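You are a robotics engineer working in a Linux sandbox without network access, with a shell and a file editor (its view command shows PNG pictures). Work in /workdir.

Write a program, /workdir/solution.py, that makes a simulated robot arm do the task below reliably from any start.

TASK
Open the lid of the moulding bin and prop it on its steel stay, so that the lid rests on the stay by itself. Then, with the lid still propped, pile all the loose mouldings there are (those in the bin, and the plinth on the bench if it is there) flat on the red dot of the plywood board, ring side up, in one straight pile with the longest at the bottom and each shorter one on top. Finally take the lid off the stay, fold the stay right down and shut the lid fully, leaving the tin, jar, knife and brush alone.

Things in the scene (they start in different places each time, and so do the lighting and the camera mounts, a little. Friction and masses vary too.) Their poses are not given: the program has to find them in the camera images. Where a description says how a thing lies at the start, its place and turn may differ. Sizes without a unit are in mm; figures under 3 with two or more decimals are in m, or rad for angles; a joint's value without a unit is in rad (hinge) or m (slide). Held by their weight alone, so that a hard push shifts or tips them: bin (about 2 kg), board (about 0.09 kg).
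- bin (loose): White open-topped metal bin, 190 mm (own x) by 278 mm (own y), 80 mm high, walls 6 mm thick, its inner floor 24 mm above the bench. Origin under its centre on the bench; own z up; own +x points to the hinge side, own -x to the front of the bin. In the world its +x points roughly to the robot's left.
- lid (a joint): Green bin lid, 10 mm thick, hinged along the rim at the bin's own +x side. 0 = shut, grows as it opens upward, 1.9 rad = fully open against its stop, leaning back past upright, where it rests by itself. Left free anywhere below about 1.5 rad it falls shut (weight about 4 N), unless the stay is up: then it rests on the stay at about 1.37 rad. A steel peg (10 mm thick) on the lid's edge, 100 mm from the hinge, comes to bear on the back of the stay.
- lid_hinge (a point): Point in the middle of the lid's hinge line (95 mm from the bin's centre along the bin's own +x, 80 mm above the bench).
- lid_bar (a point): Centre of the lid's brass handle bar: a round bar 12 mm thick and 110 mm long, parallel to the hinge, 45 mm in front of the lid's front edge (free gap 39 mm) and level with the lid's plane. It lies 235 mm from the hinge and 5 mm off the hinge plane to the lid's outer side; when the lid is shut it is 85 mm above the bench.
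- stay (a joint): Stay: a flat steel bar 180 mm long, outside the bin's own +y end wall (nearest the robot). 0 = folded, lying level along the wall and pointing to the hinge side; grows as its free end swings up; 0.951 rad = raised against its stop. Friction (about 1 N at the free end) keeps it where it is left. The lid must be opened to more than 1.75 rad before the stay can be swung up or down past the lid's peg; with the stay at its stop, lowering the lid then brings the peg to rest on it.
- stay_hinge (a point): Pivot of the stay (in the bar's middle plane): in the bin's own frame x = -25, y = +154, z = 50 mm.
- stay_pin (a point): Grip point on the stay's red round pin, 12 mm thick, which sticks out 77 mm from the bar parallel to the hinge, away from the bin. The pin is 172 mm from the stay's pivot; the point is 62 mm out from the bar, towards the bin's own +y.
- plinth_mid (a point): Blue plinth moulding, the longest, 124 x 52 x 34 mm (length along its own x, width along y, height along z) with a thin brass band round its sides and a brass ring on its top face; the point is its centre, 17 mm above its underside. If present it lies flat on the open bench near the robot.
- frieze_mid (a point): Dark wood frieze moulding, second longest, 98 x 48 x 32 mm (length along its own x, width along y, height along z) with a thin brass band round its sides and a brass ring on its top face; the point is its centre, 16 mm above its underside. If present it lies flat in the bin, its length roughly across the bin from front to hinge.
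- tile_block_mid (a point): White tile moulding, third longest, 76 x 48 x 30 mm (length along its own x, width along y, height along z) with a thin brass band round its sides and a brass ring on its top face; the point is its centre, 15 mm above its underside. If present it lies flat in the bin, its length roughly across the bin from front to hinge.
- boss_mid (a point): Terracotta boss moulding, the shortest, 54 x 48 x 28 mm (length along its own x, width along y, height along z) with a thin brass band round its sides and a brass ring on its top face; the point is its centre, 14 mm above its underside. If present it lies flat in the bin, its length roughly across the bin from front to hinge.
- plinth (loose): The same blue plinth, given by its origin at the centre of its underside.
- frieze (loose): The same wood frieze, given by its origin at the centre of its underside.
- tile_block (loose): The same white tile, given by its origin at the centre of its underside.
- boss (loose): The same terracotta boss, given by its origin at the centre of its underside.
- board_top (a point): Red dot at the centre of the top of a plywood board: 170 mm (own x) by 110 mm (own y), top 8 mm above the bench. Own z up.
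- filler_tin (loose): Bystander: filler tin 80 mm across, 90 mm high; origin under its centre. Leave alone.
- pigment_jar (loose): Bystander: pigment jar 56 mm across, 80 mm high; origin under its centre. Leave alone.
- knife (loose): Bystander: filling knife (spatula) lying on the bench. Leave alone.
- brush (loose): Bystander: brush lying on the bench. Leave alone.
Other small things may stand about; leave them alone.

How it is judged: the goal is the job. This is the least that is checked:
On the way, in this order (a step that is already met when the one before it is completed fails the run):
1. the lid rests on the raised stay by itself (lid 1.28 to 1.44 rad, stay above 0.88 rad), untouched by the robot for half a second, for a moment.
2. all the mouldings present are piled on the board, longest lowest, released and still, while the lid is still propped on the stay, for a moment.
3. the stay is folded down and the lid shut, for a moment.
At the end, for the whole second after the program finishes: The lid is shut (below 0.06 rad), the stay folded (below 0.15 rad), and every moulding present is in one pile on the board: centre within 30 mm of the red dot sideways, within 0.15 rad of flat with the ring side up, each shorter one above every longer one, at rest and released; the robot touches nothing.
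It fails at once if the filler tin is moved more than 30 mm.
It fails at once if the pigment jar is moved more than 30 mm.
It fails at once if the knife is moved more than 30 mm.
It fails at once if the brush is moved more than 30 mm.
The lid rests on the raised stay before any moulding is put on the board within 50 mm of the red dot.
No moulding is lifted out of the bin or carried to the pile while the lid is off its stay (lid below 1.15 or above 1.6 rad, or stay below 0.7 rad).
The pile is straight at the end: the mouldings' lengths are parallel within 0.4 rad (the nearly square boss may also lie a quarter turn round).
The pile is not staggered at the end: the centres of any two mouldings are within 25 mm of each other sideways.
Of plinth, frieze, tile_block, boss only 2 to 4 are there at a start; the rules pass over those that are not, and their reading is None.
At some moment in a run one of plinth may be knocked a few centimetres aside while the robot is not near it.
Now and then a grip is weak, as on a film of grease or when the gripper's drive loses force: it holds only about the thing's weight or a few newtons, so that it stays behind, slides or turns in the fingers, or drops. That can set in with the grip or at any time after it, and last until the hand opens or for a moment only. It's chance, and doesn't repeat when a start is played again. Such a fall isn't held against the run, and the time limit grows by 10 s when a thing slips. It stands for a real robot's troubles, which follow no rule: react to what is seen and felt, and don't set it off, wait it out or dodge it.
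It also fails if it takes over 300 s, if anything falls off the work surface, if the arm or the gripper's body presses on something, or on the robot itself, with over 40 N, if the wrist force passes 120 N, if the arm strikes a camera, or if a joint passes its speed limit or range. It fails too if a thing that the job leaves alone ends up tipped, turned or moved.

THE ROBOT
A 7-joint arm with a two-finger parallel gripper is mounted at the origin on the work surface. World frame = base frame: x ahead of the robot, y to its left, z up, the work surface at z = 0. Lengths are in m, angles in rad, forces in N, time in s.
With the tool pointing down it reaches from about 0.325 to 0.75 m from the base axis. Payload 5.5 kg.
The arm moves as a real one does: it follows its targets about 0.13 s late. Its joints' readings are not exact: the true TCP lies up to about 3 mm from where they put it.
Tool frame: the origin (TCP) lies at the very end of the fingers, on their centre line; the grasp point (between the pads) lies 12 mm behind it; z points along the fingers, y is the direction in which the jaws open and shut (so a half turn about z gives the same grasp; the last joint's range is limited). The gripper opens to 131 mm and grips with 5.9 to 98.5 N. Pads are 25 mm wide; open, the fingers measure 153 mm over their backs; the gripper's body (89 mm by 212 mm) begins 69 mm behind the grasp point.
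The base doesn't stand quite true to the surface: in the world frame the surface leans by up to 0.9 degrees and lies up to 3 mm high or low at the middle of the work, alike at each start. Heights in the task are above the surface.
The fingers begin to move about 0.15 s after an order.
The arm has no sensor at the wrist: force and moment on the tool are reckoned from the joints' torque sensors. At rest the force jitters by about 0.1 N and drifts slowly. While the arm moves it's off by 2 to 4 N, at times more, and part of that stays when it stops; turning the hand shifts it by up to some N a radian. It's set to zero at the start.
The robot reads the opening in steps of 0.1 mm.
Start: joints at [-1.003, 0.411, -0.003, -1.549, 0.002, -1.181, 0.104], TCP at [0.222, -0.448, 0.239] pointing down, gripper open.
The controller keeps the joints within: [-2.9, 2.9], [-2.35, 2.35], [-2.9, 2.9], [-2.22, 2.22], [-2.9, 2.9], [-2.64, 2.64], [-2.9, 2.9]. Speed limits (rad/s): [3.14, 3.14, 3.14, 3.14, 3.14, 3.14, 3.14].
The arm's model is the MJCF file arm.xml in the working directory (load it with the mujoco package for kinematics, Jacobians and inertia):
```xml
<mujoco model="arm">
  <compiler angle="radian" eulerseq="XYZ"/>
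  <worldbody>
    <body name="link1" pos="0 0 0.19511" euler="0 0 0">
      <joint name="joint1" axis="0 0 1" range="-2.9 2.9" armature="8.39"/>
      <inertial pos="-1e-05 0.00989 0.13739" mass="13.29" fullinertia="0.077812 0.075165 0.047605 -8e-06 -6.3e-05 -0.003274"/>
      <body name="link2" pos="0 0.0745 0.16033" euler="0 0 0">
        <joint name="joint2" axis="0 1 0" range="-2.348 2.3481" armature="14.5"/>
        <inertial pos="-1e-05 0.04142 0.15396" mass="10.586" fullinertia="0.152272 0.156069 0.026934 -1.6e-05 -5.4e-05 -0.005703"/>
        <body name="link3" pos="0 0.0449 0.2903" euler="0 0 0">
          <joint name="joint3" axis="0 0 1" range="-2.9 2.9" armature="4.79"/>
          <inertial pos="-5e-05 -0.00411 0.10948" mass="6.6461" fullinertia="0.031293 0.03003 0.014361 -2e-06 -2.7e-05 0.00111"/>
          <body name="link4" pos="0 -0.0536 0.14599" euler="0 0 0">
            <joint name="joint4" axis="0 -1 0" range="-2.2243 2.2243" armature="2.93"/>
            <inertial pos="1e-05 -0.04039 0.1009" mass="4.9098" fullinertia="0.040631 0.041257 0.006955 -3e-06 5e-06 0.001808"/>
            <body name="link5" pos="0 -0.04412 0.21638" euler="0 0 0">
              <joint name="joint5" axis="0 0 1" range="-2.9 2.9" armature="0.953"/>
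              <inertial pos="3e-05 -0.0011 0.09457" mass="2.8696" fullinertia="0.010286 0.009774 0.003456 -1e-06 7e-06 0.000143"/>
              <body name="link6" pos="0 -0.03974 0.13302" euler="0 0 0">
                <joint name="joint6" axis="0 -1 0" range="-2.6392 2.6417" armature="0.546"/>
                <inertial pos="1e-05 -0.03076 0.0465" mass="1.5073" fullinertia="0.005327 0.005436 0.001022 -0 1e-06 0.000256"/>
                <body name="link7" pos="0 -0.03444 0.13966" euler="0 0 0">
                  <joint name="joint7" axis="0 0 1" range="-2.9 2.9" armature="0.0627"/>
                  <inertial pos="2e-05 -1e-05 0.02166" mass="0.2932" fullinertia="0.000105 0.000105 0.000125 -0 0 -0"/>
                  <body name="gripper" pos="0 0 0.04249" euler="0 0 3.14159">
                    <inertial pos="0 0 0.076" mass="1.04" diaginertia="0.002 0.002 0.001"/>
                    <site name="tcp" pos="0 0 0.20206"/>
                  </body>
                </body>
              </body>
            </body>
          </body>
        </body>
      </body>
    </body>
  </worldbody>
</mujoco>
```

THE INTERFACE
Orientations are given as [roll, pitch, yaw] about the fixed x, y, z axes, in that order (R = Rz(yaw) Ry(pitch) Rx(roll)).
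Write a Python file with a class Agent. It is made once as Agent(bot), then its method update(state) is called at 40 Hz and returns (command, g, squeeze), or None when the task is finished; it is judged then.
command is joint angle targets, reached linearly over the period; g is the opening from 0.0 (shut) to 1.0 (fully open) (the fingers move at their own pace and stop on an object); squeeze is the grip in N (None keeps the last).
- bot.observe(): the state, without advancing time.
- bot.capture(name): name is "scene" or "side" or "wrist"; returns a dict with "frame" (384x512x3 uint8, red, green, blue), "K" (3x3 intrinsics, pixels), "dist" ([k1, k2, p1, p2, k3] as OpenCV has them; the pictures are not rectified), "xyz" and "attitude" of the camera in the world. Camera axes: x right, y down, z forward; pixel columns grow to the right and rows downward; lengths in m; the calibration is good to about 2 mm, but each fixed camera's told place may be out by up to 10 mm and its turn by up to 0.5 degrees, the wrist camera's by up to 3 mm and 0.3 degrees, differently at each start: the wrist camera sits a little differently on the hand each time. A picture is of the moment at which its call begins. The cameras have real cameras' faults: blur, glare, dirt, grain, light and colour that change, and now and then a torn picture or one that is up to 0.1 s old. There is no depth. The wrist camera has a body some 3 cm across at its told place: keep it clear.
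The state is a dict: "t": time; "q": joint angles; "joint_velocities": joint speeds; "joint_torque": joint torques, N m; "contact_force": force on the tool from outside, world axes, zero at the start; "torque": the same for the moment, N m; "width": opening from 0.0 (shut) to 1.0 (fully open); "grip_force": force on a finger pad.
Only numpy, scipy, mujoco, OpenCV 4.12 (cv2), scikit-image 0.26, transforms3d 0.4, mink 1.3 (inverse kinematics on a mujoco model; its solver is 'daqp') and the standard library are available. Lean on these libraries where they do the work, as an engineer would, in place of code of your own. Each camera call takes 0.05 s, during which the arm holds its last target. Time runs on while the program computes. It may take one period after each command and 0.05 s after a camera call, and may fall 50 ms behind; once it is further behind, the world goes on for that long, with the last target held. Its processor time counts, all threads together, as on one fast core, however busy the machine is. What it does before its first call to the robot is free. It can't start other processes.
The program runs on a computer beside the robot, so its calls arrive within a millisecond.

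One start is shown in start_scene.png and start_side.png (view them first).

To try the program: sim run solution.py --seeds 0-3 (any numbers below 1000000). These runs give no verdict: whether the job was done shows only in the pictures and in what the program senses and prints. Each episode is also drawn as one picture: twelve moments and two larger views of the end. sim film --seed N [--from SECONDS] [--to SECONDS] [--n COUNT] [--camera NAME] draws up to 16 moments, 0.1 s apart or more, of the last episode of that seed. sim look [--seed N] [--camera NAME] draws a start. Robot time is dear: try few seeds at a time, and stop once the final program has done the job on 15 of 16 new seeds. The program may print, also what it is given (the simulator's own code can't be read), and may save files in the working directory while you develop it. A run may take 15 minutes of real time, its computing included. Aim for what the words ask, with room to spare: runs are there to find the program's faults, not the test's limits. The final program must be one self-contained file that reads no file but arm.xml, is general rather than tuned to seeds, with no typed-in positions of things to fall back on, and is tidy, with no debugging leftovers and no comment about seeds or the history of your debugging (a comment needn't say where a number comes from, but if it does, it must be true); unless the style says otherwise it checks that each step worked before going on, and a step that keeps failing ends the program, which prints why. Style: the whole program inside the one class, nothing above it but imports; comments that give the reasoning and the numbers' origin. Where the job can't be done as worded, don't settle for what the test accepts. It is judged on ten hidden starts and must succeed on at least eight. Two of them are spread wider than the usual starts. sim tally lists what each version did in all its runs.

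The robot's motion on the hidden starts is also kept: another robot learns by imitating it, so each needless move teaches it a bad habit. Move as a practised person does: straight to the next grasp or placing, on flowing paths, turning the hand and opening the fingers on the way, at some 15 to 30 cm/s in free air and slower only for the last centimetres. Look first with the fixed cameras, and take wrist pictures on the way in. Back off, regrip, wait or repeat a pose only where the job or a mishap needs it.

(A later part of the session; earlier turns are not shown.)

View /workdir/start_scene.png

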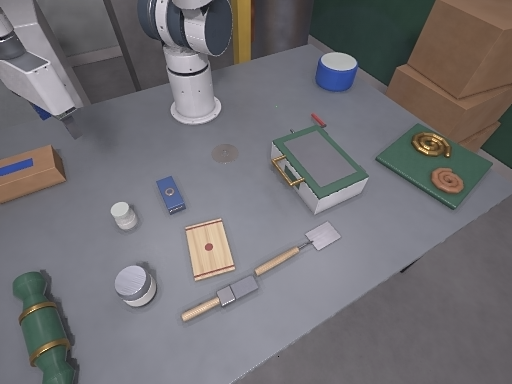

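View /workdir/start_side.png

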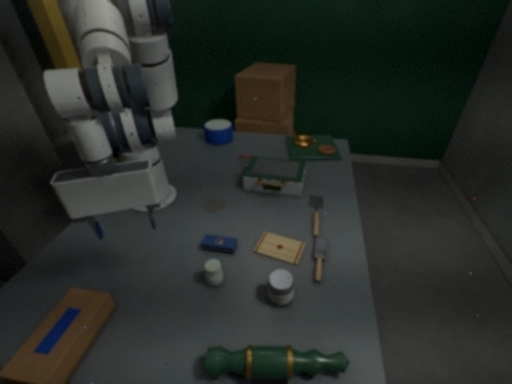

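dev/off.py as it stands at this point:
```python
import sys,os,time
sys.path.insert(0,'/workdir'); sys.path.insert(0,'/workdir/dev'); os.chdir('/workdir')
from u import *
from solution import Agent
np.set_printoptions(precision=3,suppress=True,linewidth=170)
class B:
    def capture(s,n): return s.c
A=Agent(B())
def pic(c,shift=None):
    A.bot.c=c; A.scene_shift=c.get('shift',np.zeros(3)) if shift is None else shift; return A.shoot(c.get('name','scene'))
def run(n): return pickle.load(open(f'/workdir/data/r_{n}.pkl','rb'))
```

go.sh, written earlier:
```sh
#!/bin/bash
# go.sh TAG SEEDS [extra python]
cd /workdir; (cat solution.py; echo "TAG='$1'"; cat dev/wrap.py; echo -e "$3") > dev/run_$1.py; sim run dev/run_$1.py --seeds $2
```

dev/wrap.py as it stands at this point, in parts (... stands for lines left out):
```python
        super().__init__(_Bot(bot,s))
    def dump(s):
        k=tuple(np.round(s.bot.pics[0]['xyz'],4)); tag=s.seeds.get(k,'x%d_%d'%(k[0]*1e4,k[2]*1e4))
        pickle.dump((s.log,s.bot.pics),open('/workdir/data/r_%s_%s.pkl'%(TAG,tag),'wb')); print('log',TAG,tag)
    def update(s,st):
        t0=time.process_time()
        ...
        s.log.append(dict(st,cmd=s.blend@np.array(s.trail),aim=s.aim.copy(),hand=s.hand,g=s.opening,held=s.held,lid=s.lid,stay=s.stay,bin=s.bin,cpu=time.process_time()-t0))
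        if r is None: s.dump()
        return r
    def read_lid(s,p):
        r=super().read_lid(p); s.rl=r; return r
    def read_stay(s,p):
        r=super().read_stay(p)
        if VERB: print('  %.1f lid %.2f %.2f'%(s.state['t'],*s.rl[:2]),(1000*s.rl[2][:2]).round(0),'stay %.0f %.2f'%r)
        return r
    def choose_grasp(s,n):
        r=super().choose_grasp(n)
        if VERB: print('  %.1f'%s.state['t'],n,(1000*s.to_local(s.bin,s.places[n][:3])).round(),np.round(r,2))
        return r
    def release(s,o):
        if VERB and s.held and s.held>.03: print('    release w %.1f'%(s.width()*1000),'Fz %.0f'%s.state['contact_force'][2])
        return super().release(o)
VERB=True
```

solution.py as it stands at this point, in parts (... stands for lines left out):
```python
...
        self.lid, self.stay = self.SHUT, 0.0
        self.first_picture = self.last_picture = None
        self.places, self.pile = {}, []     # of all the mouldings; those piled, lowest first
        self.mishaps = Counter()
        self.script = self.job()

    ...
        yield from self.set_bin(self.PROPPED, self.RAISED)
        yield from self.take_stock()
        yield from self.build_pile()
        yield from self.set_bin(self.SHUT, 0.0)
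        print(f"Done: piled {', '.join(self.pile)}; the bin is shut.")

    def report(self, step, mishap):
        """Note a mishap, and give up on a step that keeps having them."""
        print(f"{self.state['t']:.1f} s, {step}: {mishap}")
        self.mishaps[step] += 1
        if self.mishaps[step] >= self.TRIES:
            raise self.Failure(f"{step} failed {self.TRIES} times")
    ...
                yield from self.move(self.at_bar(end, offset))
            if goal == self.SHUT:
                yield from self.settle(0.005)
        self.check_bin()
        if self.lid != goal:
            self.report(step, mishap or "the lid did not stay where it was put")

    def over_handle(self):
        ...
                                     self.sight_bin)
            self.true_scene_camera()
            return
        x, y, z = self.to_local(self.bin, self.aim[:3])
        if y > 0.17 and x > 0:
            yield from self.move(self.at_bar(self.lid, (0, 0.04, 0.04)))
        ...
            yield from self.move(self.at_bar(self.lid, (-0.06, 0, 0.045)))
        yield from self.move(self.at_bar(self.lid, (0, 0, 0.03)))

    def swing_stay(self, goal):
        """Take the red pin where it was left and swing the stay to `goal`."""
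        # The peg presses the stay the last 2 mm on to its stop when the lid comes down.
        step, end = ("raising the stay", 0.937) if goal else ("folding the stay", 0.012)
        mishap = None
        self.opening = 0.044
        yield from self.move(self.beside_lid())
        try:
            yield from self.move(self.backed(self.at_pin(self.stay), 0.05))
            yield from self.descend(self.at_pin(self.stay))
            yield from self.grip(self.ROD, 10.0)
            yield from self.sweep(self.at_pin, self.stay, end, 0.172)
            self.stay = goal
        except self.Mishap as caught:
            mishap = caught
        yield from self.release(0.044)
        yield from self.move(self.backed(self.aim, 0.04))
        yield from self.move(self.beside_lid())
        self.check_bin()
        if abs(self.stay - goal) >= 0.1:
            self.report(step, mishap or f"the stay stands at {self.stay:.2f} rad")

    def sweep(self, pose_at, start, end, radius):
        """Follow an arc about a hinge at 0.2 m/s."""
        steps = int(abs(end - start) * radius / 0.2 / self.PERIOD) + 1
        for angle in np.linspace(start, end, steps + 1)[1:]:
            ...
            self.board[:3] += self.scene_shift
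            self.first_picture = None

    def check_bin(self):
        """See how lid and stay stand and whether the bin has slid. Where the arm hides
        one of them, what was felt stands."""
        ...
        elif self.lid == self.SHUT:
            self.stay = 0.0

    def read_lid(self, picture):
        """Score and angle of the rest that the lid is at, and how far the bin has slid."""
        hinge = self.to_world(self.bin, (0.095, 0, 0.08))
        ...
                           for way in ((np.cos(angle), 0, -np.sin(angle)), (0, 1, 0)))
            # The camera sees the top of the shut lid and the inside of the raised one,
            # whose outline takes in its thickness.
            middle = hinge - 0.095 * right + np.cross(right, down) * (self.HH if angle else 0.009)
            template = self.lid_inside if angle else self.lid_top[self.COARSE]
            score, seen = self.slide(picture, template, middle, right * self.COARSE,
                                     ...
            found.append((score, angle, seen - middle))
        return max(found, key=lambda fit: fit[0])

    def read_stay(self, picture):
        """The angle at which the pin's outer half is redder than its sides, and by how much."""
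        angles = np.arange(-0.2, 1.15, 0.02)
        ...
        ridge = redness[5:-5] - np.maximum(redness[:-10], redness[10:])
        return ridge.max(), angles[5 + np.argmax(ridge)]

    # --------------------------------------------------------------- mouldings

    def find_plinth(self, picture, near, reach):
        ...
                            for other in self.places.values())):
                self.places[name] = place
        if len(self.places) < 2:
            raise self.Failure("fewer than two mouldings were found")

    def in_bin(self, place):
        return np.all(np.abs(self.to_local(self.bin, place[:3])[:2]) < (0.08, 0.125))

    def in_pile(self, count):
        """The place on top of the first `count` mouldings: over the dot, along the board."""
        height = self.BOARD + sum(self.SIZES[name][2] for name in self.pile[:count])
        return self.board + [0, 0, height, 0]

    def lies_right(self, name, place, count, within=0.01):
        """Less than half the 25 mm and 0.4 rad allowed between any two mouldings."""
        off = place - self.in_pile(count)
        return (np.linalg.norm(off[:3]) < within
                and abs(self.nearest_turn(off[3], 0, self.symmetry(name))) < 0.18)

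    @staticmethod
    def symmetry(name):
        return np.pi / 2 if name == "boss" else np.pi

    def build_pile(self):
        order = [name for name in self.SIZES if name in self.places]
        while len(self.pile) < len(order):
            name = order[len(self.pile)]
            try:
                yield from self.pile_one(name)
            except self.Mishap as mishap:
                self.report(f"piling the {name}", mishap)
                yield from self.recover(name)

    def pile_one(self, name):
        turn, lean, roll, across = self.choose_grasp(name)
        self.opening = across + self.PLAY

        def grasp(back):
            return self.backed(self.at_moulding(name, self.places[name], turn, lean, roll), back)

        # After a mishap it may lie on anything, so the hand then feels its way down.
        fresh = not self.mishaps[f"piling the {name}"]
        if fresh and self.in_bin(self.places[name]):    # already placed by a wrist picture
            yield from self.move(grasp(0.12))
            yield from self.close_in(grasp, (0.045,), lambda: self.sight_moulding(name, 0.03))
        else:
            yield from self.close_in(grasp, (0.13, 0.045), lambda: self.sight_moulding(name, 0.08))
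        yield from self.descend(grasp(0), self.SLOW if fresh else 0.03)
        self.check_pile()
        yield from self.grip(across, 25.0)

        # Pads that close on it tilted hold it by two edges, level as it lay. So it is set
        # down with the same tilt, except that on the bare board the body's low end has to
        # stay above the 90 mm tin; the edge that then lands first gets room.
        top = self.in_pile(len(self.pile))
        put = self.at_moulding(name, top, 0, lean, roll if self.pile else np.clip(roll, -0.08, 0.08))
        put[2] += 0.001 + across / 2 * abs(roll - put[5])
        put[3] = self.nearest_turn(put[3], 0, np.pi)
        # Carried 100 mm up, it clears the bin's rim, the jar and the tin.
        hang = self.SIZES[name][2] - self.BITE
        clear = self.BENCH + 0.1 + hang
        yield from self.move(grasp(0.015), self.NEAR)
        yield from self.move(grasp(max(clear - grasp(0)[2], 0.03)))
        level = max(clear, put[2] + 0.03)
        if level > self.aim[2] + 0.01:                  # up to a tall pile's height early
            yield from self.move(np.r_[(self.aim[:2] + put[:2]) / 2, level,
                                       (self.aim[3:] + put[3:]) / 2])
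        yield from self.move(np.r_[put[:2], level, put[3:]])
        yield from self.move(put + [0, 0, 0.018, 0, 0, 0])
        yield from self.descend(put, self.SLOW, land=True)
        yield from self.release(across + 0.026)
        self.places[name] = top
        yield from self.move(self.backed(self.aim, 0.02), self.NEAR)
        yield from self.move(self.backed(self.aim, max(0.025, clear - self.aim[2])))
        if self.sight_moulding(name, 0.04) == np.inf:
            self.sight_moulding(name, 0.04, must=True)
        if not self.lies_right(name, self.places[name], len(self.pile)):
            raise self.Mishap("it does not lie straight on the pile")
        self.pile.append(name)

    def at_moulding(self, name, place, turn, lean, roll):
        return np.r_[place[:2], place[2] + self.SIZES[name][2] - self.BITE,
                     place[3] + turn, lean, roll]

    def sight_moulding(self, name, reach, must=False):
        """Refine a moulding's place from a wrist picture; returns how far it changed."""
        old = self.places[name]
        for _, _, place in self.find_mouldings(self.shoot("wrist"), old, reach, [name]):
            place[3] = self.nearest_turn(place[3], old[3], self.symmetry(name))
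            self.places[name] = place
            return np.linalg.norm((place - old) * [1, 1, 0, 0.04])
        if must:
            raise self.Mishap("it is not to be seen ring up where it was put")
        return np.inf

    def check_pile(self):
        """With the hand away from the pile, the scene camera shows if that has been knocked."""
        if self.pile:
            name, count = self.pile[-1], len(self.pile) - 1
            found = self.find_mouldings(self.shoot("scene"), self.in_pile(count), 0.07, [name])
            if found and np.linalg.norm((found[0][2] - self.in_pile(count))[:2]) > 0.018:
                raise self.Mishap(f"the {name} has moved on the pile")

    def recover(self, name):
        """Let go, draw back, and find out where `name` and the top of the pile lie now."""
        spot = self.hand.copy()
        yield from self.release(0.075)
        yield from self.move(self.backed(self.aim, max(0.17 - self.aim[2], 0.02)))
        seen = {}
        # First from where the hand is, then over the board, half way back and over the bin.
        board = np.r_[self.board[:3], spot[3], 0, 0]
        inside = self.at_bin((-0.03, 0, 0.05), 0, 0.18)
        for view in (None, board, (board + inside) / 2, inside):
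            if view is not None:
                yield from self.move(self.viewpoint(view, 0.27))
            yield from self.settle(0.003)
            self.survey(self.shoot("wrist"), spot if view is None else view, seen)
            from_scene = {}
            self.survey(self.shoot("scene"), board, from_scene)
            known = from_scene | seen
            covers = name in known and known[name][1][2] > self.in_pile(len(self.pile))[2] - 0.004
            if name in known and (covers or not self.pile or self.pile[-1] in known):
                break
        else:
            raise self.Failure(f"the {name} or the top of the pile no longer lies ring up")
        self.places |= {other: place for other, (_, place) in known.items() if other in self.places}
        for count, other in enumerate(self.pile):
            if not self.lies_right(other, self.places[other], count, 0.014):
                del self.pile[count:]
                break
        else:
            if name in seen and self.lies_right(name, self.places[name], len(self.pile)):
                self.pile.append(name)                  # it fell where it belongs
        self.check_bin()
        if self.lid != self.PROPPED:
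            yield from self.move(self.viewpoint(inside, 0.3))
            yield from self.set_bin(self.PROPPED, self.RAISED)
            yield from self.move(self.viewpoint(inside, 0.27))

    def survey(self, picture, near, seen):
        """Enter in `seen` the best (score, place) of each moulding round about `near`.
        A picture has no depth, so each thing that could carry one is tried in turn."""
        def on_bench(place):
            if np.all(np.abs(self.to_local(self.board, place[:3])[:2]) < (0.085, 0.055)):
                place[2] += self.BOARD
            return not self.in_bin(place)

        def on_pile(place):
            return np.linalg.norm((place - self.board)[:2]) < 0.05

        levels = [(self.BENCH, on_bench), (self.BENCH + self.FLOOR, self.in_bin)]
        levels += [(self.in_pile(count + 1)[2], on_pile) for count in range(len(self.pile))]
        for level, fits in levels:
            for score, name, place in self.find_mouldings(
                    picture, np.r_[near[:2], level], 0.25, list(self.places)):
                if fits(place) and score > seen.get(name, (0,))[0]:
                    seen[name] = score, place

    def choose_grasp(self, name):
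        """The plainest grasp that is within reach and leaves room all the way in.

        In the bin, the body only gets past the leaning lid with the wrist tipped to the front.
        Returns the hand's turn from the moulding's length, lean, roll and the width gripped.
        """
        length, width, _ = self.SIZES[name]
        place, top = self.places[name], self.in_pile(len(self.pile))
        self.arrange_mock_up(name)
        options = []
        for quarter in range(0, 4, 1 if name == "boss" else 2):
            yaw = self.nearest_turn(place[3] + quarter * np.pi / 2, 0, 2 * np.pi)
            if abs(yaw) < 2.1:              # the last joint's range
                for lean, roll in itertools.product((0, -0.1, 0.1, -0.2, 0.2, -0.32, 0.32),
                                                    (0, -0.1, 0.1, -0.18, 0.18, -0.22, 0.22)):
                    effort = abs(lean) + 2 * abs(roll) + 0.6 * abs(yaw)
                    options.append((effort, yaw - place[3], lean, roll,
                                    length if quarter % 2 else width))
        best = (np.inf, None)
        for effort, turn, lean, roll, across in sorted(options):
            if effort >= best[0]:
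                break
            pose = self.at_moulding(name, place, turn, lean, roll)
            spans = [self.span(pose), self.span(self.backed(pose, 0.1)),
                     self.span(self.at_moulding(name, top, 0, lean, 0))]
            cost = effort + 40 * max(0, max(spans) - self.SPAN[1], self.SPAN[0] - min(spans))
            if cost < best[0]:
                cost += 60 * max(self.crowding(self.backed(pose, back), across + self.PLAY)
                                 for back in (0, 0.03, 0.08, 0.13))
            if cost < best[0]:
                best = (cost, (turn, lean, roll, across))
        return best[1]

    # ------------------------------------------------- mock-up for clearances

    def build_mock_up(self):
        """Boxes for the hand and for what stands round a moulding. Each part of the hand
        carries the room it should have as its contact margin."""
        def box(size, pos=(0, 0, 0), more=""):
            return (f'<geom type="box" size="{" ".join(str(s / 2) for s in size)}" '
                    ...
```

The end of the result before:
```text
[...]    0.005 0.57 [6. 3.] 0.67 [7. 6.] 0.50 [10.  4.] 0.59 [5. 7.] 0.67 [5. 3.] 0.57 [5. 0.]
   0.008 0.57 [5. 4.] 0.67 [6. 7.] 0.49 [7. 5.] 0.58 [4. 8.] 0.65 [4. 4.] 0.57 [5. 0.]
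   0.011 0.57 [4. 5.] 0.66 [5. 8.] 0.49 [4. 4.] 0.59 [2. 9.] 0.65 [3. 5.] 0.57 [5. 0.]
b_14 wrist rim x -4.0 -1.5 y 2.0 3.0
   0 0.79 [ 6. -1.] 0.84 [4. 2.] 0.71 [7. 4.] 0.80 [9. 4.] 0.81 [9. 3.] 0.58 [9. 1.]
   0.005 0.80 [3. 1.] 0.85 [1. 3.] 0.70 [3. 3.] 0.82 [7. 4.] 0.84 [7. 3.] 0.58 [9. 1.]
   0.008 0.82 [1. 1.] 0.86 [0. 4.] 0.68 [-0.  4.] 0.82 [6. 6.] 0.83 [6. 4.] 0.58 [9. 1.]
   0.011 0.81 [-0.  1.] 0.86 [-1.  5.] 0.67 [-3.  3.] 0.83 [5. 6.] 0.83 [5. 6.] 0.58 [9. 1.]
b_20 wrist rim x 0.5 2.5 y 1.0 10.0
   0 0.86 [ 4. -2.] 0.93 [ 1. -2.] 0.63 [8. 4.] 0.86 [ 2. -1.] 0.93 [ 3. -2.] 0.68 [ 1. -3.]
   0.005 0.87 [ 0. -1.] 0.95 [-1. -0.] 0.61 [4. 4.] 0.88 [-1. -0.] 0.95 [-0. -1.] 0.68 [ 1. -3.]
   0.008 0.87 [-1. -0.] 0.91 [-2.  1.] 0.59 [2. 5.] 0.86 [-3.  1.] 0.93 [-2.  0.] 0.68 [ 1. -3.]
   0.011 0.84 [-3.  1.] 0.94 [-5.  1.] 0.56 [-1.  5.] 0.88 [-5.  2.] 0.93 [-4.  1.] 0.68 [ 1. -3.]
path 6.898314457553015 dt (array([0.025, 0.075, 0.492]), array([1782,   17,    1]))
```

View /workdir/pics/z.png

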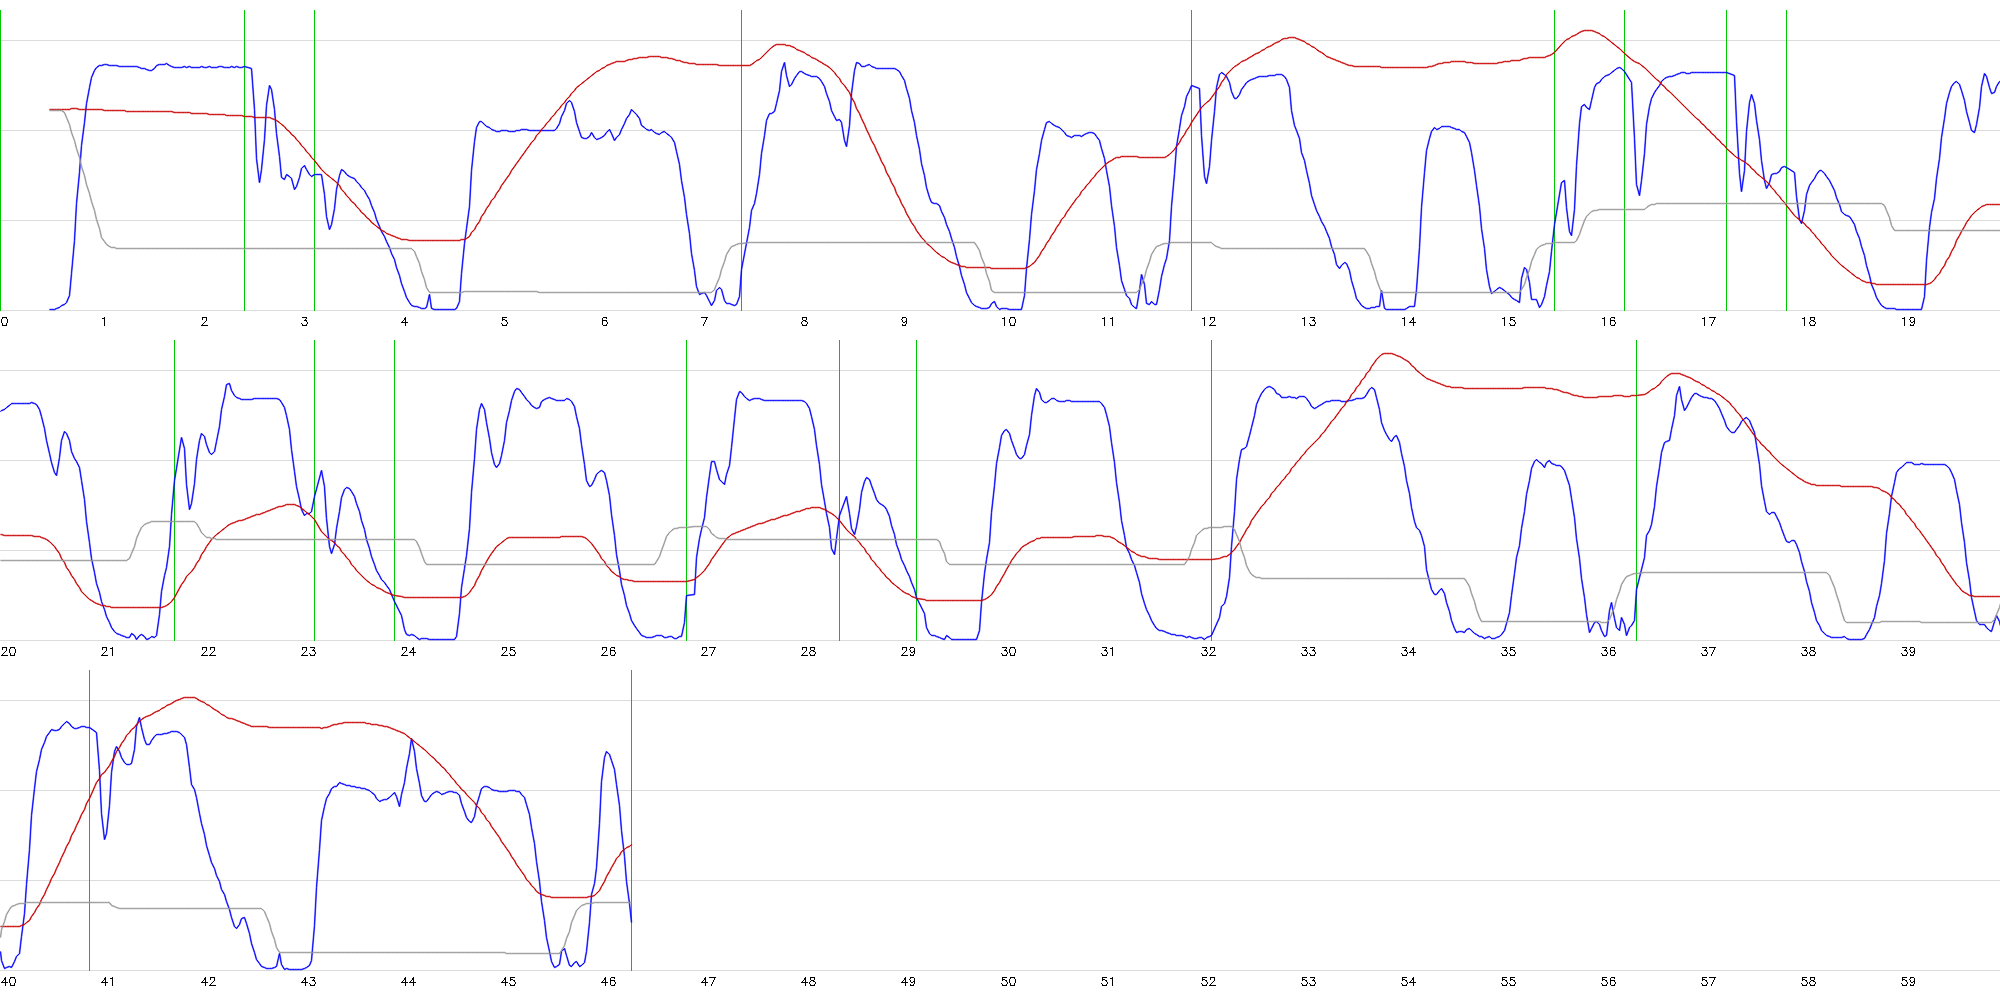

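```bash
cd /workdir; cat > dev/t6.py <<'E'
from off import *
ims=[]
for n in ['b_0','b_6','b_14','b_20']:
    log,pics=run(n); C=[p for p in pics if p['who']=='check_bin']
    for c in C[:2]+C[-3:]:
        A.bin=c['bin']; cc=dict(c,xyz=np.array(c['xyz'])+c['shift']); u=proj(cc,A.at_pin(.5)[:3]).astype(int)
        im=cv2.resize(c['frame'],None,fx=5,fy=5,interpolation=cv2.INTER_CUBIC)
        for a in [0,.951]: cv2.circle(im,tuple(((proj(cc,A.at_pin(a)[:3])+.5)*5).astype(int)),3,(0,255,255),-1)
        ims.append(im[u[1]*5-200:u[1]*5+200,u[0]*5-200:u[0]*5+200])
save('z',mont(ims,5))
E
python dev/t6.py
```

View /workdir/pics/z.png

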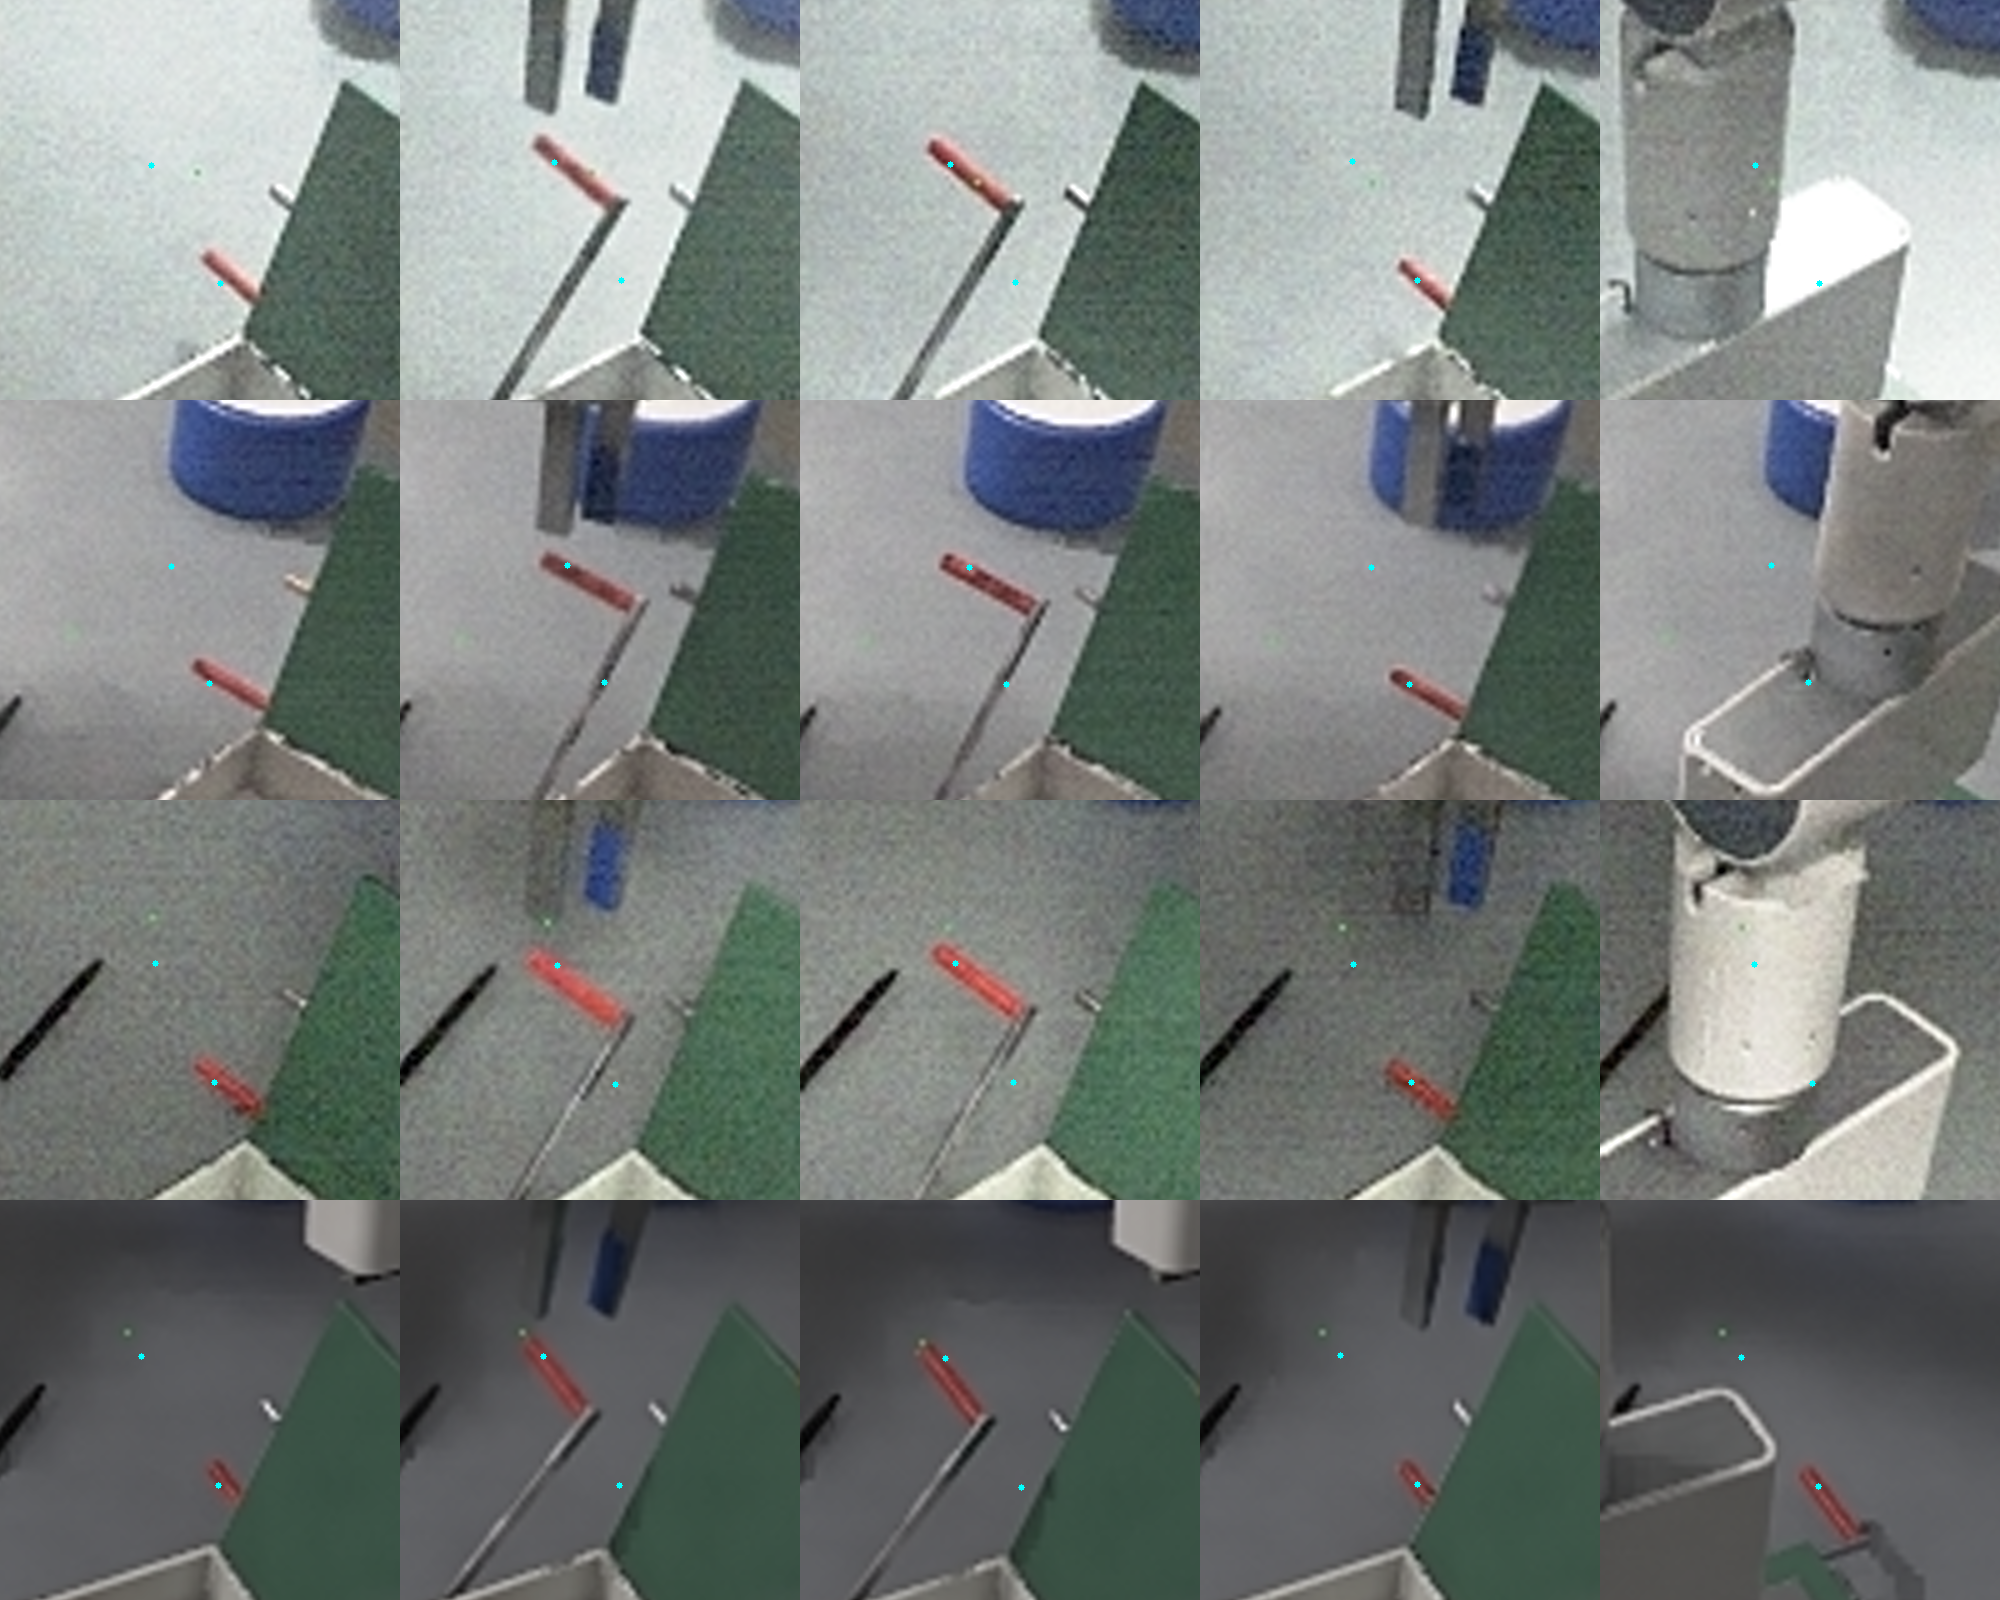

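```bash
cd /workdir; python - <<'E'
s=open('solution.py').read()
def rep(x,y):
    global s
    assert s.count(x)==1,(s.count(x),x)
    s=s.replace(x,y)
def between(x,y,new):
    global s
    a=s.index(x); b=s.index(y,a); s=s[:a]+new+s[b:]
rep("""        yield from self.set_bin(self.SHUT, 0.0)
        print""","""        yield from self.set_bin(self.SHUT, 0.0)
        while self.pile_moved():
            self.report("checking the finished pile", "it has been knocked")
            yield from self.recover(self.pile[-1])
            yield from self.build_pile()
            yield from self.set_bin(self.SHUT, 0.0)
        print""")
rep("TRIES = 4","TRIES = 6")
rep("""        self.check_bin()
        if self.lid != goal:
""","""        self.check_lid()
        if self.lid != goal:
            if self.lid == self.SHUT:       # so the stay did not catch it
                self.stay = 0.0
""")
between("        x, y, z = self.to_local(self.bin, self.aim[:3])","    def swing_stay",'''        x, _, z = self.to_local(self.bin, self.aim[:3])
        if x < 0 and z < 0.33:
            # From the front the body, 106 mm to each side, has to pass over the handle.
            yield from self.move(self.within_reach(self.at_bin((-0.11, 0, max(z, 0.27)))))
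            yield from self.move(self.at_bar(self.lid, (-0.06, 0, 0.045)))
        yield from self.move(self.at_bar(self.lid, (0, 0, 0.03)))

''')
rep("""        yield from self.move(self.beside_lid())
        self.check_bin()
        if abs(self.stay - goal) >= 0.1:
            self.report(step, mishap or f"the stay stands at {self.stay:.2f} rad")
""","""        yield from self.move(self.beside_lid())
        self.check_stay()
        if abs(self.stay - goal) < 0.1:
            yield from self.move(self.at_bar(self.lid, (0, 0.04, 0.04)))
        else:
            self.report(step, mishap or f"the stay stands at {self.stay:.2f} rad")
            self.check_lid()
""")
between("    def check_bin(self):","    def read_lid",'''    def check_lid(self):
        """See how the lid stands and whether the bin has slid. Should the arm hide the
        lid, what was felt stands."""
        self.last_picture = self.shoot("scene")
        score, angle, slid = self.read_lid(self.last_picture)
        if score > 0.25:
            self.lid = angle
        # The reading is good to some 4 mm, and the jaws pull in a smaller error.
        if score > 0.45 and np.linalg.norm(slid) > 0.007:
            self.bin = self.bin + np.r_[slid, 0]

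    def check_stay(self):
        """Find the angle at which the pin's whole length falls on red."""
        picture, angles = self.shoot("scene"), np.arange(-0.1, 1.06, 0.02)
        along = self.to_world(self.bin, (0, 0.004, 0)) - self.bin[:3]
        reds = np.array([self.plane_view(picture, self.at_pin(angle)[:3] - 5.5 * along, along,
                                         np.array([0, 0, 0.002]), (18, 2))[..., 1]
                         for angle in angles])
        redness = np.maximum(reds - np.median(reds), 0).mean(axis=(1, 2))
        if redness.max() > 3:
            # Within the reading's own error of an end, the stay is at that end.
            angle = angles[np.argmax(redness)]
            self.stay = 0.0 if angle < 0.1 else self.RAISED if angle > self.RAISED - 0.1 else angle

''')
between("    def read_stay","    # --------------------------------------------------------------- mouldings","")
rep("(self.HH if angle else 0.009)","0.009")
rep("""            raise self.Failure("fewer than two mouldings were found")
""","""            raise self.Failure("fewer than two mouldings were found")
        self.homes = dict(self.places)
""")
rep("""        self.mishaps = Counter()""","""        self.homes = {}                     # where the mouldings were found
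        self.mishaps = Counter()""")
between("    def in_bin(self","    def choose_grasp",'''    def in_bin(self, place):
        return np.all(np.abs(self.to_local(self.bin, place[:3])[:2]) < (0.095, 0.139))

    def from_dot(self, place):
        return np.linalg.norm((place - self.board)[:2])

    def in_pile(self, count):
        """The place on top of the first `count` mouldings: over the dot, along the board."""
        height = self.BOARD + sum(self.SIZES[name][2] for name in self.pile[:count])
        return self.board + [0, 0, height, 0]

    def lies_at(self, name, place, goal, within=0.011):
        """Within less than half the 25 mm and 0.4 rad allowed between any two mouldings."""
        off = place - goal
        return (np.linalg.norm(off[:3]) < within
                and abs(self.nearest_turn(off[3], 0, self.symmetry(name))) < 0.18)

    @staticmethod
    def symmetry(name):
        return np.pi / 2 if name == "boss" else np.pi

    def build_pile(self):
        order = [name for name in self.SIZES if name in self.places]
        while len(self.pile) < len(order):
            name, *shorter = order[len(self.pile):]
            # After a mishap a shorter one may lie on the board; it goes back in the bin.
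            in_the_way = [other for other in shorter if self.from_dot(self.places[other]) < 0.09]
            try:
                if in_the_way:
                    name = max(in_the_way, key=lambda other: self.places[other][2])
                    yield from self.carry(name, self.homes[name])
                else:
                    yield from self.carry(name, self.in_pile(len(self.pile)))
                    self.pile.append(name)
            except self.Mishap as mishap:
                self.report(f"moving the {name}", mishap)
                yield from self.recover(name)

    def carry(self, name, goal):
        """Pick a moulding up, set it down at `goal` and see that it lies there."""
        turn, lean, roll, across = self.choose_grasp(name, goal)
        self.opening = across + self.PLAY

        def grasp(back):
            return self.backed(self.at_moulding(name, self.places[name], turn, lean, roll), back)

        # What has only just been seen in the bin needs one wrist picture. Anything else
        # may have been knocked, and gets an earlier and wider look as well.
        if self.in_bin(self.places[name]):
            yield from self.move(grasp(0.12))
            yield from self.close_in(grasp, (0.045,), lambda: self.sight_moulding(name, 0.035))
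        else:
            yield from self.close_in(grasp, (0.13, 0.045), lambda: self.sight_moulding(name, 0.08))
        # One that has fallen by the pile may rest on anything, so the hand feels its way.
        unsure = self.mishaps[f"moving the {name}"] and self.from_dot(self.places[name]) < 0.12
        yield from self.descend(grasp(0), 0.02 if unsure else self.SLOW)
        if self.pile_moved():
            raise self.Mishap("the pile has been knocked")
        yield from self.grip(across, 25.0)

        pick, put = grasp(0), self.putting(name, goal, turn, lean, roll, across)
        # Carried 100 mm up, it clears the bin's rim, the jar and the tin.
        clear = self.BENCH + 0.1 + self.SIZES[name][2] - self.BITE
        level = max(clear, pick[2] + 0.03, put[2] + 0.03)
        yield from self.move(grasp(0.01), self.SLOW)
        yield from self.move(self.above(pick, max(clear, pick[2] + 0.03)))
        halfway = (self.aim + self.above(put, level)) / 2
        yield from self.move(np.r_[halfway[:2], level, halfway[3:]])
        # The last moment at which the hand does not hide the pile.
        if "plinth" in self.pile and self.pile_moved():
            yield from self.set_down(pick + [0, 0, 0.001, 0, 0, 0], level, across)
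            raise self.Mishap("the pile has been knocked")
        yield from self.set_down(put, level, across)
        self.places[name] = goal
        yield from self.move(self.above(self.aim, max(clear, self.aim[2] + 0.025)))
        if all(self.sight_moulding(name, 0.04) == np.inf for _ in range(2)):
            raise self.Mishap("it is not to be seen ring up where it was put")
        if not self.lies_at(name, self.places[name], goal):
            raise self.Mishap("it does not lie where it was put")

    def set_down(self, pose, level, across):
        yield from self.move(self.above(pose, level))
        yield from self.move(self.above(pose, pose[2] + 0.018))
        yield from self.descend(pose, land=True)
        yield from self.release(across + self.PLAY)
        yield from self.move(self.backed(self.aim, 0.02), self.NEAR)

    def above(self, pose, level):
        """The pose raised to `level`: plumb, but in the bin along the fingers, past the lid."""
        if self.in_bin(pose):
            return self.backed(pose, (level - pose[2]) / -self.axes(pose)[2, 2])
        return np.r_[pose[:2], level, pose[3:]]

    def at_moulding(self, name, place, turn, lean, roll):
        return np.r_[place[:2], place[2] + self.SIZES[name][2] - self.BITE,
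                     place[3] + turn, lean, roll]

    def putting(self, name, goal, turn, lean, roll, across):
        """The pose that has a held moulding 1 mm above `goal`.

        Pads that close on it tilted hold it by two edges, level as it lay, so it is set
        down with the same tilt. Only on the bare board is there less, to keep the body's
        low end above the 90 mm tin; the edge that then lands first gets room.
        """
        bare = goal[2] < self.BENCH + self.FLOOR / 2
        pose = self.at_moulding(name, goal, turn, lean, np.clip(roll, -0.08, 0.08) if bare else roll)
        pose[2] += 0.001 + across / 2 * abs(roll - pose[5])
        pose[3] = self.nearest_turn(pose[3], 0, self.symmetry(name))
        return pose

    def sight_moulding(self, name, reach):
        """Refine a moulding's place from a wrist picture; returns how far it changed."""
        old = self.places[name]
        for _, _, place in self.find_mouldings(self.shoot("wrist"), old, reach, [name]):
            place[3] = self.nearest_turn(place[3], old[3], self.symmetry(name))
            self.places[name] = place
            return np.linalg.norm((place - old) * [1, 1, 0, 0.04])
        return np.inf

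    def pile_offset(self):
        """How far from the dot the scene camera sees the top of the pile, if it sees it."""
        found = self.find_mouldings(self.shoot("scene"), self.in_pile(len(self.pile) - 1),
                                    0.08, self.pile[-1:])
        return self.from_dot(found[0][2]) if found else np.nan

    def pile_moved(self):
        return bool(self.pile) and self.pile_offset() > 0.016

    def recover(self, name):
        """Let go, draw back, and find out where `name` and the top of the pile lie now."""
        spot = self.hand.copy()
        yield from self.release(max(self.opening, 0.07))
        yield from self.move(self.above(self.aim, max(0.17, self.aim[2] + 0.02)))
        board = np.r_[self.board[:3], self.nearest_turn(self.board[3], 0, np.pi), 0, 0]
        inside = self.at_bin((-0.03, 0, 0.05), 0, 0.18)
        seen = {}
        # From where the hand is, then over the board, half way to the bin and over the bin.
        for view in (None, board, (board + inside) / 2, inside):
            if view is not None:
                yield from self.move(self.viewpoint(view, 0.25))
            yield from self.settle(0.003)
            self.survey(self.shoot("wrist"), spot if view is None else view, seen)
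            pile_known = (not self.pile or self.pile[-1] in seen or self.pile_offset() < 0.016
                          or name in seen and self.from_dot(seen[name][1]) < 0.05)
            if pile_known and name not in seen and view is not None:
                self.survey(self.shoot("scene"), board, seen, only=name)
            if pile_known and name in seen:
                break
        else:
            raise self.Failure(f"the {name} or the top of the pile no longer lies ring up")

        self.places |= {other: place for other, (_, place) in seen.items()}
        wrong = [count for count, other in enumerate(self.pile)
                 if not self.lies_at(other, self.places[other], self.in_pile(count), 0.014)]
        if wrong:
            # What is hidden under a displaced one has most likely gone with it.
            sound = [count + 1 for count in range(wrong[0]) if self.pile[count] in seen]
            del self.pile[max(sound, default=0):]
        elif name not in self.pile and self.lies_at(name, self.places[name],
                                                    self.in_pile(len(self.pile))):
            if all(other in self.pile for other in self.places
                   if self.SIZES[other] > self.SIZES[name]):
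                self.pile.append(name)                  # it fell where it belongs
        self.check_lid()
        if self.lid != self.PROPPED:
            self.stay = 0.0 if self.lid == self.SHUT else self.stay
            yield from self.set_bin(self.PROPPED, self.RAISED)
            yield from self.move(self.viewpoint(self.at_bin((-0.03, 0, 0.05), 0, 0.18), 0.27))

    def survey(self, picture, near, seen, only=None):
        """Enter in `seen` the best (score, place) of each moulding round about `near`.
        A picture has no depth, so each thing that could carry one is tried in turn."""
        names = [only] if only else list(self.places)
        levels = [self.BENCH, self.BENCH + self.FLOOR]
        levels += [self.in_pile(count + 1)[2] for count in range(len(self.pile))]
        for index, level in enumerate(levels):
            for score, name, place in self.find_mouldings(picture, np.r_[near[:2], level],
                                                          0.3 if index < 2 else 0.2, names):
                if index == 0 and np.all(np.abs(self.to_local(self.board, place[:3])[:2])
                                         < (0.085, 0.055)):
                    place[2] += self.BOARD
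                if index < 2:
                    carried = self.in_bin(place) == (index == 1)
                else:
                    carried = self.from_dot(place) < 0.07 and name not in self.pile[:index - 1]
                # Other things being equal, it is at the height where it was last.
                score += 0.15 * (abs(place[2] - self.places[name][2]) < 0.002)
                if carried and score > seen.get(name, (0,))[0]:
                    seen[name] = score, place

''')
between("    def choose_grasp","    # ------------------------------------------------- mock-up",'''    def choose_grasp(self, name, goal):
        """The plainest grasp that is within reach and has room at both ends of the carry.

        In the bin, the body only gets past the leaning lid with the wrist tipped to the front.
        Returns the hand's turn from the moulding's length, lean, roll and the width gripped.
        """
        place, options = self.places[name], []
        self.arrange_mock_up(name)
        for quarter, lean, roll in itertools.product(range(4), (0, -0.1, 0.1, -0.2, 0.2, -0.32, 0.32),
                                                     (0, -0.1, 0.1, -0.18, 0.18, -0.22, 0.22)):
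            yaw = self.nearest_turn(place[3] + quarter * np.pi / 2, 0, 2 * np.pi)
            across = self.SIZES[name][1 - quarter % 2]
            if abs(yaw) < 2.1 and across + self.PLAY < self.STROKE:     # 2.1: the last joint
                effort = abs(lean) + 2 * abs(roll) + 0.6 * abs(yaw) + 10 * across
                options.append((effort, yaw - place[3], lean, roll, across))
        best = (np.inf, None)
        for effort, turn, lean, roll, across in sorted(options):
            if effort >= best[0]:
                break
            ends = (self.at_moulding(name, place, turn, lean, roll),
                    self.putting(name, goal, turn, lean, roll, across))
            spans = [self.span(self.backed(pose, back)) for pose in ends for back in (0, 0.05)]
            cost = effort + 40 * max(0, max(spans) - self.SPAN[1], self.SPAN[0] - min(spans))
            if cost < best[0]:
                cost += 80 * max(self.crowding(self.backed(pose, back), across + self.PLAY)
                                 for pose in ends for back in (0, 0.04, 0.12))
            if cost < best[0]:
                best = (cost, (turn, lean, roll, across))
        return best[1]

''')
open('solution.py','w').write(s)
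w=open('dev/wrap.py').read()
w=w[:w.index("    def read_lid")]+'''    def read_lid(s,p):
        r=super().read_lid(p); s.note.append('%.1f lid %.2f %.2f %s'%(s.state['t'],*r[:2],(1000*r[2][:2]).round(0))); return r
    def pile_offset(s):
        r=super().pile_offset(); s.note.append('po %.0f'%(1000*r)); return r
    def choose_grasp(s,n,g):
        r=super().choose_grasp(n,g)
        s.note.append('\\n   %.1f %s %s %s'%(s.state['t'],n,(1000*s.to_local(s.bin,s.places[n][:3])).round(),np.round(r,2)))
        return r
    def lies_at(s,n,p,g,within=.011):
        s.note.append('off %s'%((p-g)*1000).round()); return super().lies_at(n,p,g,within)
    def release(s,o):
        if s.held and s.held>.03: s.note.append('w %.1f Fz %.0f'%(s.width()*1000,s.state['contact_force'][2]))
        return super().release(o)
    note=[]
'''
w=w.replace("print('log',TAG,tag)","print('log',TAG,tag,'; '.join(s.note))")
open('dev/wrap.py','w').write(w)
E
python -m pyflakes solution.py; cat > dev/t7.py <<'E'
from off import *
for n in ['b_0','b_6','b_14','b_20']:
    log,pics=run(n); C=[p for p in pics if p['who']=='check_bin']; o=[]
    for c in C[:2]+C[-3:-1]:
        A.bin=C[0]['bin'] if c['t']<20 else c['bin']; picture=pic(c); angles=np.arange(-.1,1.06,.02); along=A.to_world(A.bin,(0,.004,0))-A.bin[:3]
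        reds=np.array([A.plane_view(picture,A.at_pin(a)[:3]-5.5*along,along,np.array([0,0,.002]),(18,2))[...,1] for a in angles])
        r=np.maximum(reds-np.median(reds),0).mean((1,2)); o.append('%.0f %.2f (%.1f)'%(r.max(),angles[r.argmax()],r[abs(angles-angles[r.argmax()])>.35].max()))
    print(n,o)
E
python dev/t7.py; dev/go.sh c 4,9,17,21
```

```text
b_0 ['16 0.10 (0.2)', '13 0.80 (1.0)', '23 0.94 (9.0)', '16 0.02 (0.3)']
b_6 ['22 0.06 (0.2)', '17 0.90 (1.3)', '20 1.06 (14.2)', '18 0.02 (0.4)']
b_14 ['26 0.04 (0.4)', '39 0.96 (20.8)', '40 0.96 (20.8)', '23 0.00 (0.4)']
b_20 ['12 0.08 (0.1)', '25 0.92 (1.4)', '22 1.02 (0.1)', '10 0.02 (0.1)']
seed 4: ran (52.02 s, 0.44 s of it while the program computed)
  peaks (forces smoothed over 0.04 s; joint_speed as a share of its limit): {'wrist_N': 15.73, 'joint_speed': 0.29}
  printed:
    Done: piled plinth, tile, boss; the bin is shut.
    log c 4 7.8 lid 0.77 1.90 [-2. -3.]; 16.0 lid 0.61 1.37 [-2. -0.]; 
       16.7 plinth [-343.  114.    0.] [0.   0.   0.   0.05]; w 51.9 Fz -0; off [  0.   1.   0. -18.]; 
       22.4 tile [-30. -73.  24.] [0.   0.   0.18 0.05]; po 2; po 2; w 49.5 Fz -1; off [  2.   2.   0. -53.]; 
       29.1 boss [-33.   2.  24.] [0.   0.   0.18 0.05]; po 2; po 2; w 49.6 Fz -2; off [2. 2. 0. 1.]; 40.6 lid 0.77 1.90 [-3. -5.]; 50.6 lid 0.67 0.00 [ 5. -1.]; po 2
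seed 9: ran (47.78 s, 0.43 s of it while the program computed)
  peaks (forces smoothed over 0.04 s; joint_speed as a share of its limit): {'wrist_N': 15.57, 'joint_speed': 0.44}
  printed:
    Done: piled plinth, tile, boss; the bin is shut.
    log c 9 7.8 lid 0.77 1.90 [-4. -4.]; 15.8 lid 0.66 1.37 [-6. -2.]; 
       16.5 plinth [-369.  139.    0.] [0.   0.   0.   0.05]; w 51.9 Fz -3; off [ 0. -2.  0. -0.]; 
       22.1 tile [-40.   3.  24.] [0.   0.   0.18 0.05]; po 2; po 2; w 47.8 Fz -1; off [ 0.  1.  0. 23.]; 
       27.3 boss [-37. -76.  24.] [0.   0.   0.18 0.05]; po 1; po 1; w 47.8 Fz -4; off [-0.  1.  0. 26.]; 36.4 lid 0.78 1.90 [-8.  1.]; 46.4 lid 0.35 0.00 [14. -2.]; po 1
seed 17: ran (59.44 s, 0.47 s of it while the program computed)
  peaks (forces smoothed over 0.04 s; joint_speed as a share of its limit): {'wrist_N': 16.11, 'joint_speed': 0.38}
  printed:
    24.5 s, moving the frieze: the pile has been knocked
    Done: piled plinth, frieze, boss; the bin is shut.
    log c 17 7.6 lid 0.72 1.90 [-5.  2.]; 15.7 lid 0.42 1.37 [-8.  3.]; 
       16.4 plinth [-424.   18.    0.] [0.   0.   0.   0.05]; w 51.9 Fz -2; off [ 0.  0.  0. -2.]; 
       22.1 frieze [-34.  -1.  24.] [ 0.   -0.1   0.18  0.05]; po 52; po 52; off [-34. -46.   0.  -3.]; 27.3 lid 0.43 1.37 [-5.  2.]; 
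       27.3 plinth [-353. -131.    8.] [0.   0.   0.   0.05]; w 51.9 Fz -2; off [0. 0. 0. 9.]; 
       31.7 frieze [-33.  -1.  24.] [ 0.   -0.1   0.18  0.05]; po 3; po 3; w 49.6 Fz -0; off [  1.   2.   0. -47.]; 
       37.5 boss [-34.  76.  24.] [ 0.   -0.1   0.18  0.05]; po 5; po 5; w 49.6 Fz -1; off [-0.  2.  0. 24.]; 48.0 lid 0.71 1.90 [-8. -0.]; 58.0 lid 0.42 0.00 [14. -2.]; po 5
seed 21: ran (51.18 s, 0.43 s of it while the program computed)
  peaks (forces smoothed over 0.04 s; joint_speed as a share of its limit): {'wrist_N': 14.79, 'joint_speed': 0.34}
  printed:
    Done: piled plinth, frieze, boss; the bin is shut.
    log c 21 8.1 lid 0.50 1.90 [-5.  4.]; 16.2 lid 0.33 1.37 [-6.  4.]; 
       16.9 plinth [-413.  193.    0.] [0.   0.   0.   0.05]; w 51.9 Fz -4; off [ 0. -0.  0.  2.]; 
       22.9 frieze [-30.   2.  24.] [0.   0.   0.18 0.05]; po 6; po 6; w 49.6 Fz -1; off [ 0.  1.  0. -7.]; 
       29.1 boss [-31.  82.  24.] [0.   0.   0.18 0.05]; po 5; po 5; w 49.6 Fz -0; off [ 0.  2.  0. 16.]; 39.8 lid 0.50 1.90 [-7.  1.]; 49.8 lid 0.55 0.00 [11. -1.]; po 11
seed 4 drawn, picture: /workdir/pics/film_43_4.png
seed 9 drawn, picture: /workdir/pics/film_43_9.png
seed 17 drawn, picture: /workdir/pics/film_43_17.png
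seed 21 drawn, picture: /workdir/pics/film_43_21.png
4 run
```

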